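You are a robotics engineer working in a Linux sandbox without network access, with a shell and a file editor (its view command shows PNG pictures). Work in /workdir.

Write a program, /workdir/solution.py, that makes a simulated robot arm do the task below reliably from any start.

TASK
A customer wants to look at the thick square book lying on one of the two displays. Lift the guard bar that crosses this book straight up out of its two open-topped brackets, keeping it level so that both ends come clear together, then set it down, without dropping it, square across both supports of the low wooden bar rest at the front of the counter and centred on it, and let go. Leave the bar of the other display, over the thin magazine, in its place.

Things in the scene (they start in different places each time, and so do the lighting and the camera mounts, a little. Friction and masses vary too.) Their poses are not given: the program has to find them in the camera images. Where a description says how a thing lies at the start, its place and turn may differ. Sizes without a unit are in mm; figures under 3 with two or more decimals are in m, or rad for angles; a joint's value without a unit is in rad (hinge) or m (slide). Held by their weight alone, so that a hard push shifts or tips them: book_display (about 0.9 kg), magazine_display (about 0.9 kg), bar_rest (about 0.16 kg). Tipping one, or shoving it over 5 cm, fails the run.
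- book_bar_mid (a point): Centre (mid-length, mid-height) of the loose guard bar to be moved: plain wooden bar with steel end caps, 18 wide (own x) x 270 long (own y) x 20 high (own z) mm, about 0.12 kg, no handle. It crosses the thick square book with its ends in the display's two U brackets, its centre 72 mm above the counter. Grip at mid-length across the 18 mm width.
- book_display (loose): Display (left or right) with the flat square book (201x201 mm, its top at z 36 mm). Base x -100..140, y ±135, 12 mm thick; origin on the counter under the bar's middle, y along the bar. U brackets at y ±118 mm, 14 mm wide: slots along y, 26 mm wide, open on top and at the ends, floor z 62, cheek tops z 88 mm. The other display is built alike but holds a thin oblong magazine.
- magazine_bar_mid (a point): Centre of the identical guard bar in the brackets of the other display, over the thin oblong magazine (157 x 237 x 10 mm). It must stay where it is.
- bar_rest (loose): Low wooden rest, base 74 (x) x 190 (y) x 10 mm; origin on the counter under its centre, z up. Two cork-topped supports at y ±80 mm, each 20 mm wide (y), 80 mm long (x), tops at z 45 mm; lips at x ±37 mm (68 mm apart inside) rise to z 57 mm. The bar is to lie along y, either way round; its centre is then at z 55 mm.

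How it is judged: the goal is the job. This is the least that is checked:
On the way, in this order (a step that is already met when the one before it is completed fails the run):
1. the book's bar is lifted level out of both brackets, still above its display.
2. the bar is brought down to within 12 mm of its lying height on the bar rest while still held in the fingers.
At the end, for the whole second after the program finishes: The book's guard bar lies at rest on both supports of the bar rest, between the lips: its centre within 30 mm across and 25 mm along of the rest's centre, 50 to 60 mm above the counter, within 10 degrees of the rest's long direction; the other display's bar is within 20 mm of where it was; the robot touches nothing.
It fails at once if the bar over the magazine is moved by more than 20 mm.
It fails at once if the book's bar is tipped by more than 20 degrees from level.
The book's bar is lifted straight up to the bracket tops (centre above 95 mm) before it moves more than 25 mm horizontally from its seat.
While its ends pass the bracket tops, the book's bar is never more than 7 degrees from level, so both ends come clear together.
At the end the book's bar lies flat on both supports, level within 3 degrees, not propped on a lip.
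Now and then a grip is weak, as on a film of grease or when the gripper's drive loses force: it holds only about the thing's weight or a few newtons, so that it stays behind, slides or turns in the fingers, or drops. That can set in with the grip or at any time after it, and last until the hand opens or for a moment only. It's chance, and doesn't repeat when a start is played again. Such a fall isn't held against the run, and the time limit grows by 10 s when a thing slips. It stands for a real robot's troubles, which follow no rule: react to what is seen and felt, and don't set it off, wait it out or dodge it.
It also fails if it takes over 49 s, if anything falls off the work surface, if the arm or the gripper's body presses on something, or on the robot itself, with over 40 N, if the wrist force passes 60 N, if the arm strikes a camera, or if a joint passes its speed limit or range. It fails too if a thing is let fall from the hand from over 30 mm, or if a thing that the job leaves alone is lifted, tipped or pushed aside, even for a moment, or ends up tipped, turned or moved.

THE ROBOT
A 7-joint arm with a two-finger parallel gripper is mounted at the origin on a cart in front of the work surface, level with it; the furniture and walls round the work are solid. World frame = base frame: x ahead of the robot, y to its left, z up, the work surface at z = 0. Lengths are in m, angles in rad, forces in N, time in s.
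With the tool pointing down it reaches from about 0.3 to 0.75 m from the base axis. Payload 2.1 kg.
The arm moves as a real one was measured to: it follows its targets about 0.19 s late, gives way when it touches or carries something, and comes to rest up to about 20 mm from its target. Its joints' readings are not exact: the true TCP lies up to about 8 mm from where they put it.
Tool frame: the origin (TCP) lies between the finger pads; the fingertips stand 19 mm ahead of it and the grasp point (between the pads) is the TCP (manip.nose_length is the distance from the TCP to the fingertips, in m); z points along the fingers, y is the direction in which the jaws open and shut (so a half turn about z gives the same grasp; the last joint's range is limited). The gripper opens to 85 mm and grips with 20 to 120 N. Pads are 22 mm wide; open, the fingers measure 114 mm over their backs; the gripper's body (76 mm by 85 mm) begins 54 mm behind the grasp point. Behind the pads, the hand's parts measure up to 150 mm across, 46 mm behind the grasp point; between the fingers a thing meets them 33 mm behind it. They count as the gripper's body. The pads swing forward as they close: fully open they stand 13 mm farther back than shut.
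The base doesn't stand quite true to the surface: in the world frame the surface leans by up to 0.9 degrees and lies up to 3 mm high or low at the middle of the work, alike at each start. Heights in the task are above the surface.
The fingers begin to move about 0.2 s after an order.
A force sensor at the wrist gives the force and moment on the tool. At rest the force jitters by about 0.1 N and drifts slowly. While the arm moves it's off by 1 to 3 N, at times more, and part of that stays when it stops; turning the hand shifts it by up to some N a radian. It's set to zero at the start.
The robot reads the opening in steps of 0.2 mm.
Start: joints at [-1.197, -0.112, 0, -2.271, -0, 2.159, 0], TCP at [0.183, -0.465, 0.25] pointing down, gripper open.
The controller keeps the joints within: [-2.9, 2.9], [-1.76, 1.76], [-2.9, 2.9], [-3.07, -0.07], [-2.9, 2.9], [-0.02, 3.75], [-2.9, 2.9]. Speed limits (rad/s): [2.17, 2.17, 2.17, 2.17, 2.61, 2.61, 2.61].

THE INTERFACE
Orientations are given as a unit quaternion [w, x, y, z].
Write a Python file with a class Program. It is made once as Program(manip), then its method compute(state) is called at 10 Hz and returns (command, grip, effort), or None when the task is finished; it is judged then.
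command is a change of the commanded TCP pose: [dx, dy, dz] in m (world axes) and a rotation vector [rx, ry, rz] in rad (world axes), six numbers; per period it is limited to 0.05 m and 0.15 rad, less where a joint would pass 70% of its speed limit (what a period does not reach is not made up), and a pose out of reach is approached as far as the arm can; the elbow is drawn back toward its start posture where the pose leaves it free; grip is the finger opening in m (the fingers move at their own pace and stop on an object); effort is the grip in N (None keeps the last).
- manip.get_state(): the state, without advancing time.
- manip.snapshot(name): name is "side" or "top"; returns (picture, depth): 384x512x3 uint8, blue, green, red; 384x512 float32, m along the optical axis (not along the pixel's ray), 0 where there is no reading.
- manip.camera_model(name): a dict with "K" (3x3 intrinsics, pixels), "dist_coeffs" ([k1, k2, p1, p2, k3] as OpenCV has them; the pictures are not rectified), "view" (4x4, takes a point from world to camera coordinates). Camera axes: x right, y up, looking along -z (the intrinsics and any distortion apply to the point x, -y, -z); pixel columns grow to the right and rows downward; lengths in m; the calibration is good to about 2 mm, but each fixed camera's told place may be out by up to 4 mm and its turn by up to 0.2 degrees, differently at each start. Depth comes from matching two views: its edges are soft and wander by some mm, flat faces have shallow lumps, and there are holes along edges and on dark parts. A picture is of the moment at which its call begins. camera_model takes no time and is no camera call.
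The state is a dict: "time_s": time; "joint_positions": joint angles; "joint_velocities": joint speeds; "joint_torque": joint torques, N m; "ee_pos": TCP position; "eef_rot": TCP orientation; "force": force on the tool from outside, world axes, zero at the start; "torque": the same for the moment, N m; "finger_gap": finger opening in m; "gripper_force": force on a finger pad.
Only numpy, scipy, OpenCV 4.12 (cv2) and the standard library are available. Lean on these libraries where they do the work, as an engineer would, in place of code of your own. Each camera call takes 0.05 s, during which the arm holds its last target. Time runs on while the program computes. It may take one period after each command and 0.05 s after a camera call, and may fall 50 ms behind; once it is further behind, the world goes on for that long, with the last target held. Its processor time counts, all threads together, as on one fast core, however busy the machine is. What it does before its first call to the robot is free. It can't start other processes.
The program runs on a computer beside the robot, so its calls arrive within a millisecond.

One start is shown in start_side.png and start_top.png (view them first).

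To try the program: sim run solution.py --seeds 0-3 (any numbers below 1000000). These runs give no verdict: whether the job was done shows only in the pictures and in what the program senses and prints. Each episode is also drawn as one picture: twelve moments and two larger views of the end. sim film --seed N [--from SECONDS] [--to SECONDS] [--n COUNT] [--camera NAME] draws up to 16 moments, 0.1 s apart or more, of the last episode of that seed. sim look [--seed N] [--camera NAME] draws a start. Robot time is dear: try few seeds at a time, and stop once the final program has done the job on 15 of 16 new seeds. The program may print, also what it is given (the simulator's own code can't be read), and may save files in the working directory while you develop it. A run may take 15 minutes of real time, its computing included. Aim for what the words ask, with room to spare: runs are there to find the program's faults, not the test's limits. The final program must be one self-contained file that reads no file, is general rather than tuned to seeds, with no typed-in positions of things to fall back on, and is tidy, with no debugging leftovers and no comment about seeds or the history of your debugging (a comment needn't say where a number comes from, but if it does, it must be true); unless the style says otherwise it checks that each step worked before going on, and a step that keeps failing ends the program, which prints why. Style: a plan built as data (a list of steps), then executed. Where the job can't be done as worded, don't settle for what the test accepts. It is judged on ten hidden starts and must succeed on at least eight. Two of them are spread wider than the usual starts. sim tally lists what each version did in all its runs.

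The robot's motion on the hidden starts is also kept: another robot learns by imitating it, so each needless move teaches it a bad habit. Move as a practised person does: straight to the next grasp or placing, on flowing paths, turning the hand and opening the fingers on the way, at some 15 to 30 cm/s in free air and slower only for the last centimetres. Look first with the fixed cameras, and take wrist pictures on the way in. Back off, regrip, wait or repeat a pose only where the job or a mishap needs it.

View /workdir/start_side.png

View /workdir/start_top.png

```bash
cd /workdir; ls -la; sim --help; sim run --help; sim look --help; sim film --help; nproc; python3 -c "import cv2,scipy,numpy;print(cv2.__version__,scipy.__version__,numpy.__version__)"; python3 -c "import matplotlib"
```

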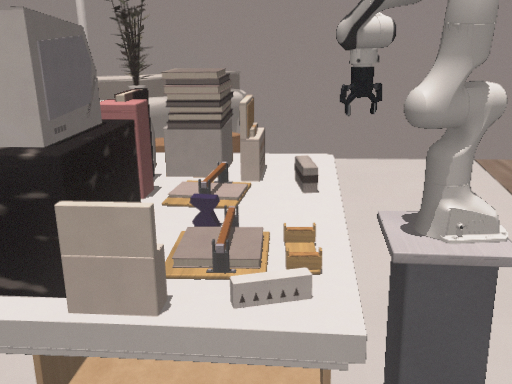

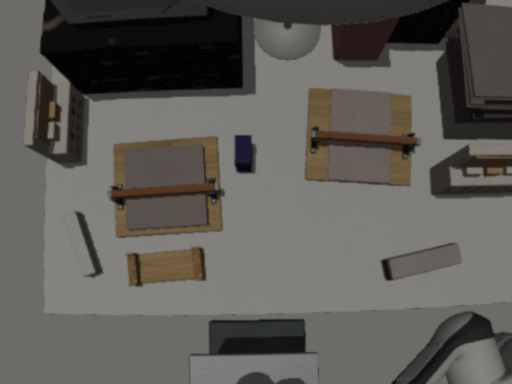

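```text
total 516
drwxr-xr-x  3 agent agent   4096 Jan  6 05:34 .
drwxr-xr-x 23 root  root    4096 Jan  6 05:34 ..
drwxr-xr-x  2 agent agent   4096 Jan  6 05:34 pics
-rw-r--r--  1 agent agent 284033 Jan  1  1970 start_side.png
-rw-r--r--  1 agent agent 226947 Jan  1  1970 start_top.png
usage: sim [-h] {run,look,film,tally} ...

positional arguments:
  {run,look,film,tally}

options:
  -h, --help            show this help message and exit
usage: sim run [-h] [--seeds SEEDS] [--film] program

positional arguments:
  program

options:
  -h, --help     show this help message and exit
  --seeds SEEDS
  --film
usage: sim look [-h] [--seed SEED] [--camera CAMERA]

options:
  -h, --help       show this help message and exit
  --seed SEED
  --camera CAMERA
usage: sim film [-h] [--seed SEED] [--from START] [--to STOP] [--n N]
                [--camera CAMERA]

options:
  -h, --help       show this help message and exit
  --seed SEED
  --from START
  --to STOP
  --n N
  --camera CAMERA
4
4.12.0 1.16.1 2.3.5
Traceback (most recent call last):
  File "<string>", line 1, in <module>
    import matplotlib
ModuleNotFoundError: No module named 'matplotlib'
```

```bash
cd /workdir; mkdir -p data; cat > probe.py <<'E'
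import numpy as np, pickle, glob, os, time
class Program:
    def __init__(s,m): s.m=m
    def compute(s,st):
        m=s.m; d={'state':st,'nose':m.nose_length}
        for n in('top','side'):
            d[n]=[m.snapshot(n) for _ in range(2)]; d[n+'_m']=m.camera_model(n)
        f='/workdir/data/d%d.pkl'%time.time_ns()
        pickle.dump(d,open(f,'wb')); print(f)
        return None
E
time sim run probe.py --seeds 0-11; ls data pics; sim tally
```

```text
seed 0: ran (1.5 s)
  peaks (forces smoothed over 0.04 s; joint_speed as a share of its limit): {'wrist_N': 0.04, 'joint_speed': 0.0}
  printed:
    /workdir/data/d1799214195630662350.pkl
seed 1: ran (1.5 s)
  peaks (forces smoothed over 0.04 s; joint_speed as a share of its limit): {'wrist_N': 0.04, 'joint_speed': 0.0}
  printed:
    /workdir/data/d1799214195723112684.pkl
seed 2: ran (1.5 s)
  peaks (forces smoothed over 0.04 s; joint_speed as a share of its limit): {'wrist_N': 0.04, 'joint_speed': 0.0}
  printed:
    /workdir/data/d1799214195740249623.pkl
seed 3: ran (1.5 s)
  peaks (forces smoothed over 0.04 s; joint_speed as a share of its limit): {'wrist_N': 0.04, 'joint_speed': 0.0}
  printed:
    /workdir/data/d1799214195736629144.pkl
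seed 4: ran (1.5 s)
  peaks (forces smoothed over 0.04 s; joint_speed as a share of its limit): {'wrist_N': 0.04, 'joint_speed': 0.0}
  printed:
    /workdir/data/d1799214200517342139.pkl
seed 5: ran (1.5 s)
  peaks (forces smoothed over 0.04 s; joint_speed as a share of its limit): {'wrist_N': 0.04, 'joint_speed': 0.0}
  printed:
    /workdir/data/d1799214200471370491.pkl
seed 6: ran (1.5 s)
  peaks (forces smoothed over 0.04 s; joint_speed as a share of its limit): {'wrist_N': 0.04, 'joint_speed': 0.0}
  printed:
    /workdir/data/d1799214200711377677.pkl
seed 7: ran (1.5 s)
  peaks (forces smoothed over 0.04 s; joint_speed as a share of its limit): {'wrist_N': 0.04, 'joint_speed': 0.0}
  printed:
    /workdir/data/d1799214201161868980.pkl
seed 8: ran (1.5 s)
  peaks (forces smoothed over 0.04 s; joint_speed as a share of its limit): {'wrist_N': 0.04, 'joint_speed': 0.0}
  printed:
    /workdir/data/d1799214204786948924.pkl
seed 9: ran (1.5 s)
  peaks (forces smoothed over 0.04 s; joint_speed as a share of its limit): {'wrist_N': 0.04, 'joint_speed': 0.0}
  printed:
    /workdir/data/d1799214205023758950.pkl
seed 10: ran (1.5 s)
  peaks (forces smoothed over 0.04 s; joint_speed as a share of its limit): {'wrist_N': 0.04, 'joint_speed': 0.0}
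  printed:
    /workdir/data/d1799214205037612539.pkl
seed 11: ran (1.5 s)
  peaks (forces smoothed over 0.04 s; joint_speed as a share of its limit): {'wrist_N': 0.04, 'joint_speed': 0.0}
  printed:
    /workdir/data/d1799214205312835913.pkl
12 run
data:
d1799214195630662350.pkl
d1799214195723112684.pkl
d1799214195736629144.pkl
d1799214195740249623.pkl
d1799214200471370491.pkl
d1799214200517342139.pkl
d1799214200711377677.pkl
d1799214201161868980.pkl
d1799214204786948924.pkl
d1799214205023758950.pkl
d1799214205037612539.pkl
d1799214205312835913.pkl

pics:
version 1, probe.py: 12 runs, on seeds 0-11; peak wrist force 0 N, highest fall 0 mm, largest shift of a thing to be left alone 0 mm
The program as it stands hasn't run.

real	0m15.177s
user	0m0.015s
sys	0m0.011s
```

```bash
cd /workdir; i=0; for t in 195630662350 195723112684 195740249623 195736629144 200517342139 200471370491 200711377677 201161868980 204786948924 205023758950 205037612539 205312835913; do mv data/d1799214$t.pkl data/s$i.pkl; i=$((i+1)); done; ls data
cat > v.py <<'E'
import pickle,numpy as np,cv2
np.set_printoptions(precision=4,suppress=True)
D=[pickle.load(open(f'data/s{i}.pkl','rb')) for i in range(12)]
print(D[0]['state'],D[0]['nose'])
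for d in D[:2]: print(d['top_m'],d['side_m'])
for n in('top','side'):
    cv2.imwrite(f'pics/all_{n}.png',np.vstack([np.hstack([D[r*3+c][n][0][0] for c in range(3)]) for r in range(4)]))
E
python3 v.py
```

View /workdir/pics/all_top.png

View /workdir/pics/all_side.png

```text
s0.pkl
s1.pkl
s10.pkl
s11.pkl
s2.pkl
s3.pkl
s4.pkl
s5.pkl
s6.pkl
s7.pkl
s8.pkl
s9.pkl
{'time_s': 0.0, 'joint_positions': array([-1.197 , -0.105 ,  0.    , -2.2703, -0.    ,  2.1593,  0.    ]), 'joint_velocities': array([-0.0014, -0.0006, -0.0006,  0.0001,  0.001 ,  0.0022,  0.0004]), 'joint_torque': array([ -0.017 , -27.0679,  -0.066 ,  22.9796,   0.5762,   2.6205,
         0.0288]), 'ee_pos': array([ 0.1825, -0.4652,  0.2472]), 'eef_rot': array([-0.0017,  0.8262, -0.5634, -0.0025]), 'force': array([0., 0., 0.]), 'torque': array([-0.003 , -0.0019, -0.0045]), 'gripper_force': 0.0, 'finger_gap': 0.085478} 0.019
{'K': array([[554.3692,   0.    , 258.3274],
       [  0.    , 554.3692, 193.2434],
       [  0.    ,   0.    ,   1.    ]]), 'dist_coeffs': array([-0.2484,  0.    ,  0.    ,  0.    ,  0.    ]), 'view': array([[ 0.0041, -1.    , -0.0037, -0.0132],
       [ 0.9916,  0.0035,  0.1293, -0.5381],
       [-0.1292, -0.0042,  0.9916, -1.3156],
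       [ 0.    ,  0.    ,  0.    ,  1.    ]])} {'K': array([[519.3639,   0.    , 246.6981],
       [  0.    , 519.3639, 194.269 ],
       [  0.    ,   0.    ,   1.    ]]), 'dist_coeffs': array([0.078, 0.   , 0.   , 0.   , 0.   ]), 'view': array([[-0.9911, -0.1324, -0.0121,  0.5067],
       [ 0.0284, -0.2998,  0.9536, -0.0949],
       [-0.1299,  0.9448,  0.3009, -1.4185],
       [ 0.    ,  0.    ,  0.    ,  1.    ]])}
{'K': array([[554.3692,   0.    , 258.3274],
       [  0.    , 554.3692, 193.2434],
       [  0.    ,   0.    ,   1.    ]]), 'dist_coeffs': array([-0.2484,  0.    ,  0.    ,  0.    ,  0.    ]), 'view': array([[-0.0193, -0.9998,  0.0001, -0.0213],
       [ 0.9943, -0.0192,  0.1046, -0.5078],
       [-0.1046,  0.0021,  0.9945, -1.3252],
       [ 0.    ,  0.    ,  0.    ,  1.    ]])} {'K': array([[519.3639,   0.    , 246.6981],
       [  0.    , 519.3639, 194.269 ],
       [  0.    ,   0.    ,   1.    ]]), 'dist_coeffs': array([0.078, 0.   , 0.   , 0.   , 0.   ]), 'view': array([[-0.9929, -0.1186, -0.0058,  0.5032],
       [ 0.0324, -0.3177,  0.9476, -0.0892],
       [-0.1142,  0.9407,  0.3193, -1.4377],
       [ 0.    ,  0.    ,  0.    ,  1.    ]])}
```

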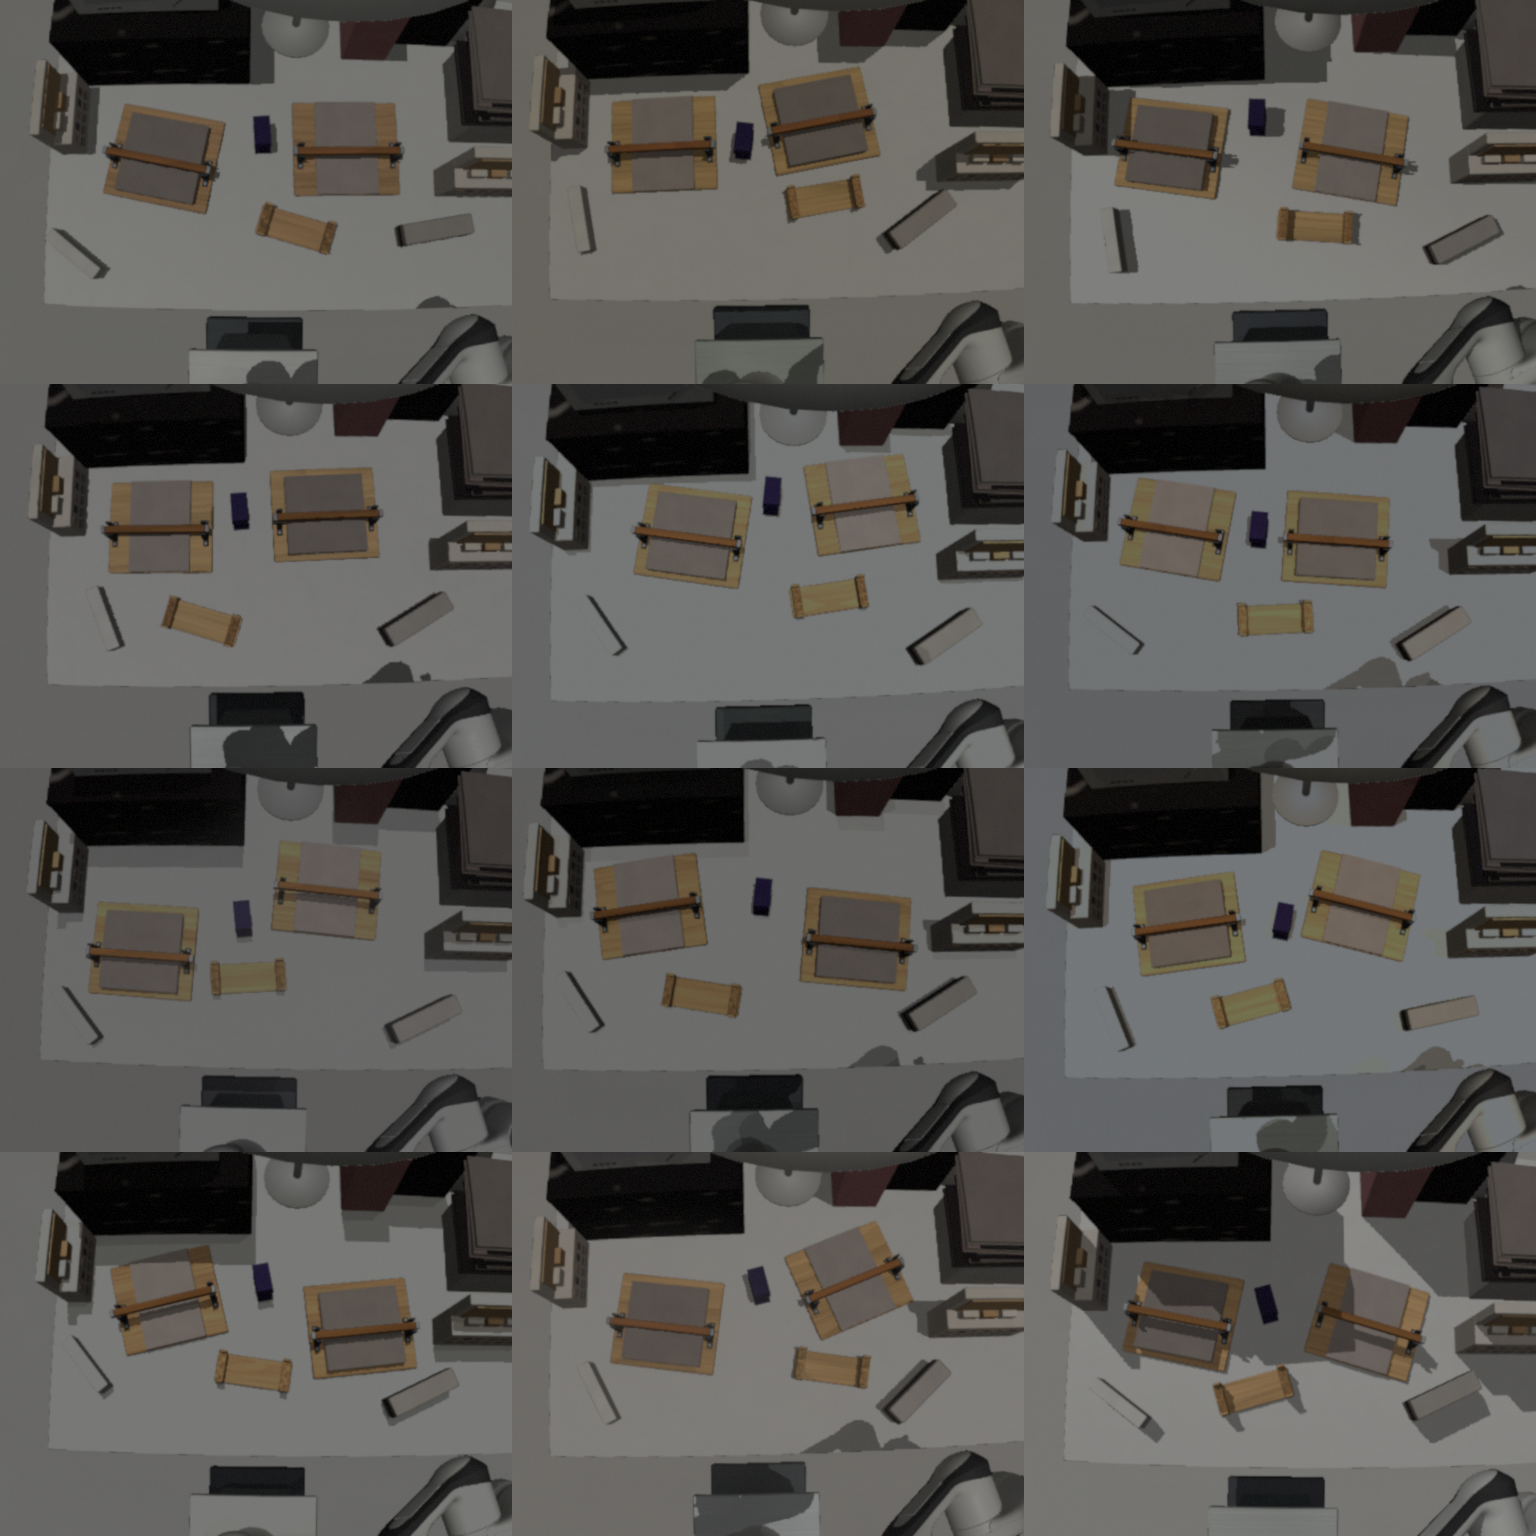

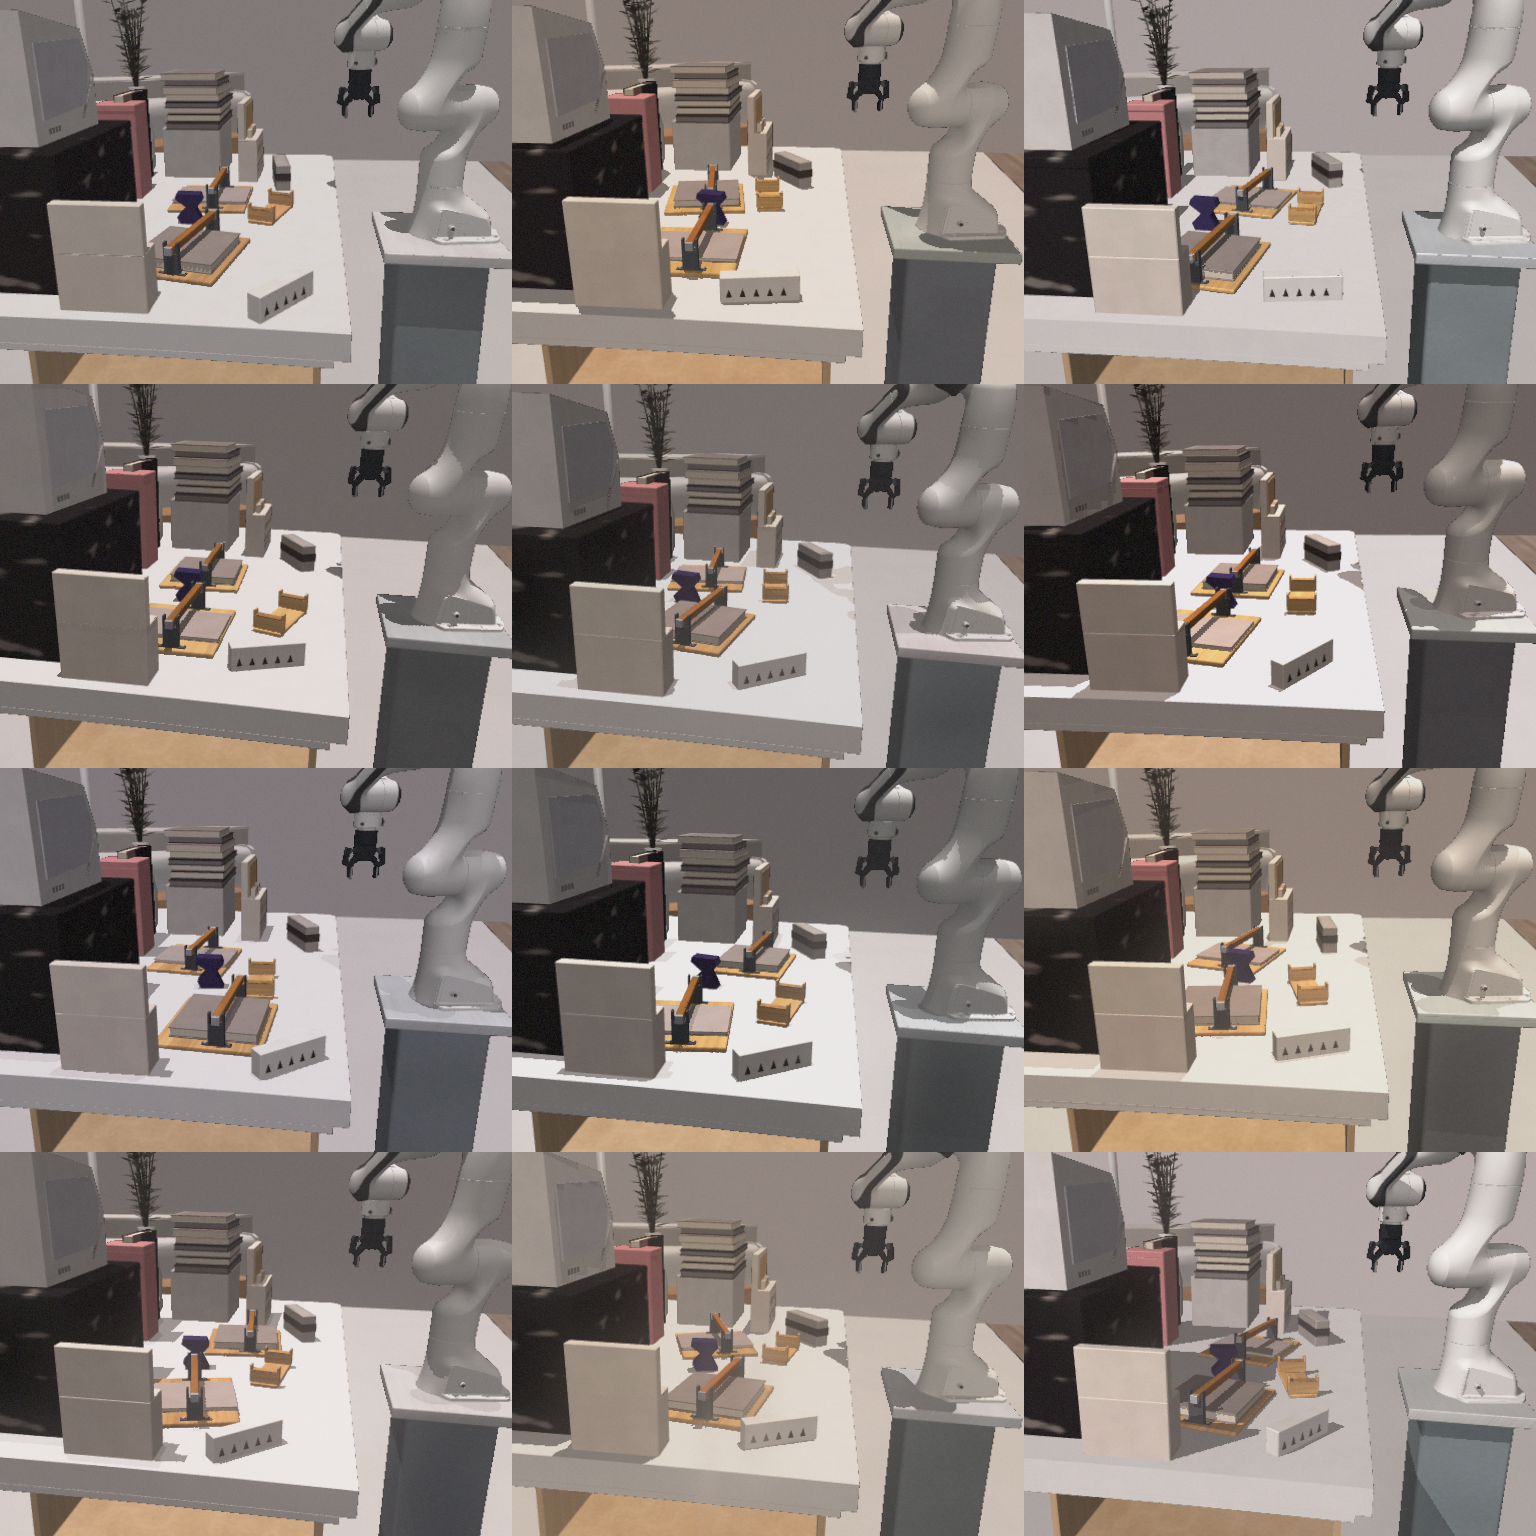

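```bash
cd /workdir; cat > v2.py <<'E'
import pickle,numpy as np,cv2
np.set_printoptions(precision=4,suppress=True)
D=[pickle.load(open(f'data/s{i}.pkl','rb')) for i in range(12)]
def cloud(m,d):
    v,u=np.mgrid[:384,:512]
    n=cv2.undistortPointsIter(np.stack([u,v],-1).reshape(-1,1,2).astype(np.float64),m['K'],m['dist_coeffs'],None,None,(3,20,1e-6)).reshape(384,512,2)
    c=np.stack([n[...,0]*d,-n[...,1]*d,-d],-1); T=np.linalg.inv(m['view'])
    return c@T[:3,:3].T+T[:3,3]
rows=[]
for i,d in enumerate(D):
  for cam in('side','top'):
    im,de=d[cam][0]; P=cloud(d[cam+'_m'],de)
    ok=(de>0)&(abs(P[...,2])<.02)&(P[...,0]>.27)&(P[...,0]<.8)&(abs(P[...,1])<.45)
    Q=P[ok]; A=np.c_[Q[:,0]-.5,Q[:,1],np.ones(len(Q))]; k=np.ones(len(Q),bool)
    for t in(.008,.005,.004,.003,.003):
        c=np.linalg.lstsq(A[k],Q[k,2],rcond=None)[0]; r=Q[:,2]-A@c; k=abs(r)<t
    d2=d[cam][1][1]
    print(i,cam,c,r[k].std().round(4),k.mean().round(2),(de-d2)[ok&(d2>0)].std(),np.linalg.inv(d[cam+'_m']['view'])[:3,3])
  h=P[...,2]-(c[0]*(P[...,0]-.5)+c[1]*P[...,1]+c[2])
  col=cv2.applyColorMap(np.clip((h+.01)/.11*255,0,255).astype(np.uint8),cv2.COLORMAP_TURBO); col[de==0]=0
  if i in(0,6,11): rows.append(cv2.resize(np.hstack([cv2.convertScaleAbs(im[60:280,70:430],alpha=1.8),col[60:280,70:430]]),None,fx=2.6,fy=2.6,interpolation=cv2.INTER_NEAREST))
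cv2.imwrite('pics/h.png',np.vstack(rows))
E
python3 v2.py
```

View /workdir/pics/h.png

```text
0 side [ 0.0037  0.005  -0.0068] 0.0016 0.49 0.007669075 [0.3206 1.3788 0.5235]
0 top [ 0.0023  0.0042 -0.004 ] 0.0017 0.44 0.004728406 [ 0.3636 -0.0168  1.3741]
1 side [0.0015 0.0067 0.0015] 0.0016 0.53 0.0073249685 [0.3383 1.3838 0.5465]
1 top [-0.002   0.0083  0.0011] 0.0017 0.49 0.0046055876 [ 0.3658 -0.0282  1.3711]
2 side [ 0.0117  0.0105 -0.0077] 0.0017 0.41 0.008275334 [0.3428 1.3776 0.5411]
2 top [ 0.0024  0.0081 -0.0033] 0.0017 0.43 0.004863117 [ 0.3504 -0.035   1.3977]
3 side [0.0047 0.0023 0.003 ] 0.0016 0.59 0.008040067 [0.3204 1.3742 0.5375]
3 top [0.0006 0.0047 0.0027] 0.0017 0.47 0.004802098 [ 0.3659 -0.0355  1.393 ]
4 side [ 0.0056  0.0112 -0.0044] 0.0016 0.58 0.0077785808 [0.3274 1.3858 0.547 ]
4 top [ 0.0032  0.0035 -0.0067] 0.0017 0.45 0.004737588 [ 0.3676 -0.0297  1.3685]
5 side [ 0.0087  0.0092 -0.0039] 0.0016 0.54 0.007812747 [0.3503 1.3739 0.5311]
5 top [-0.0004  0.008  -0.0006] 0.0017 0.46 0.0047948286 [ 0.3415 -0.0293  1.3981]
6 side [0.0029 0.0068 0.0002] 0.0016 0.5 0.0077432627 [0.3244 1.3717 0.5461]
6 top [ 0.0008  0.0033 -0.0055] 0.0017 0.45 0.0048411046 [ 0.3502 -0.0486  1.3974]
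7 side [-0.0034  0.0051  0.0006] 0.0016 0.53 0.0075391205 [0.3229 1.3587 0.5164]
7 top [ 0.0025  0.0079 -0.0026] 0.0017 0.47 0.004678287 [ 0.3676 -0.0182  1.3673]
8 side [-0.0036  0.0019  0.0042] 0.0016 0.57 0.008126338 [0.3498 1.3879 0.5391]
8 top [ 0.0025  0.0062 -0.0044] 0.0017 0.44 0.004700674 [ 0.3404 -0.0219  1.388 ]
9 side [ 0.0152  0.0093 -0.0083] 0.0016 0.47 0.0077060475 [0.3398 1.3583 0.5309]
9 top [ 0.0014  0.0057 -0.0008] 0.0017 0.46 0.0047106533 [ 0.3378 -0.0352  1.394 ]
10 side [ 0.0048  0.0048 -0.0034] 0.0016 0.48 0.00839379 [0.3354 1.3973 0.5221]
10 top [ 0.0021  0.0087 -0.0015] 0.0017 0.45 0.004779368 [ 0.354  -0.0319  1.4011]
11 side [-0.0009  0.0051 -0.0003] 0.0016 0.5 0.0071899276 [0.3252 1.3762 0.5264]
11 top [-0.0035  0.0037 -0.0032] 0.0017 0.45 0.0047155595 [ 0.3434 -0.0306  1.3683]
```

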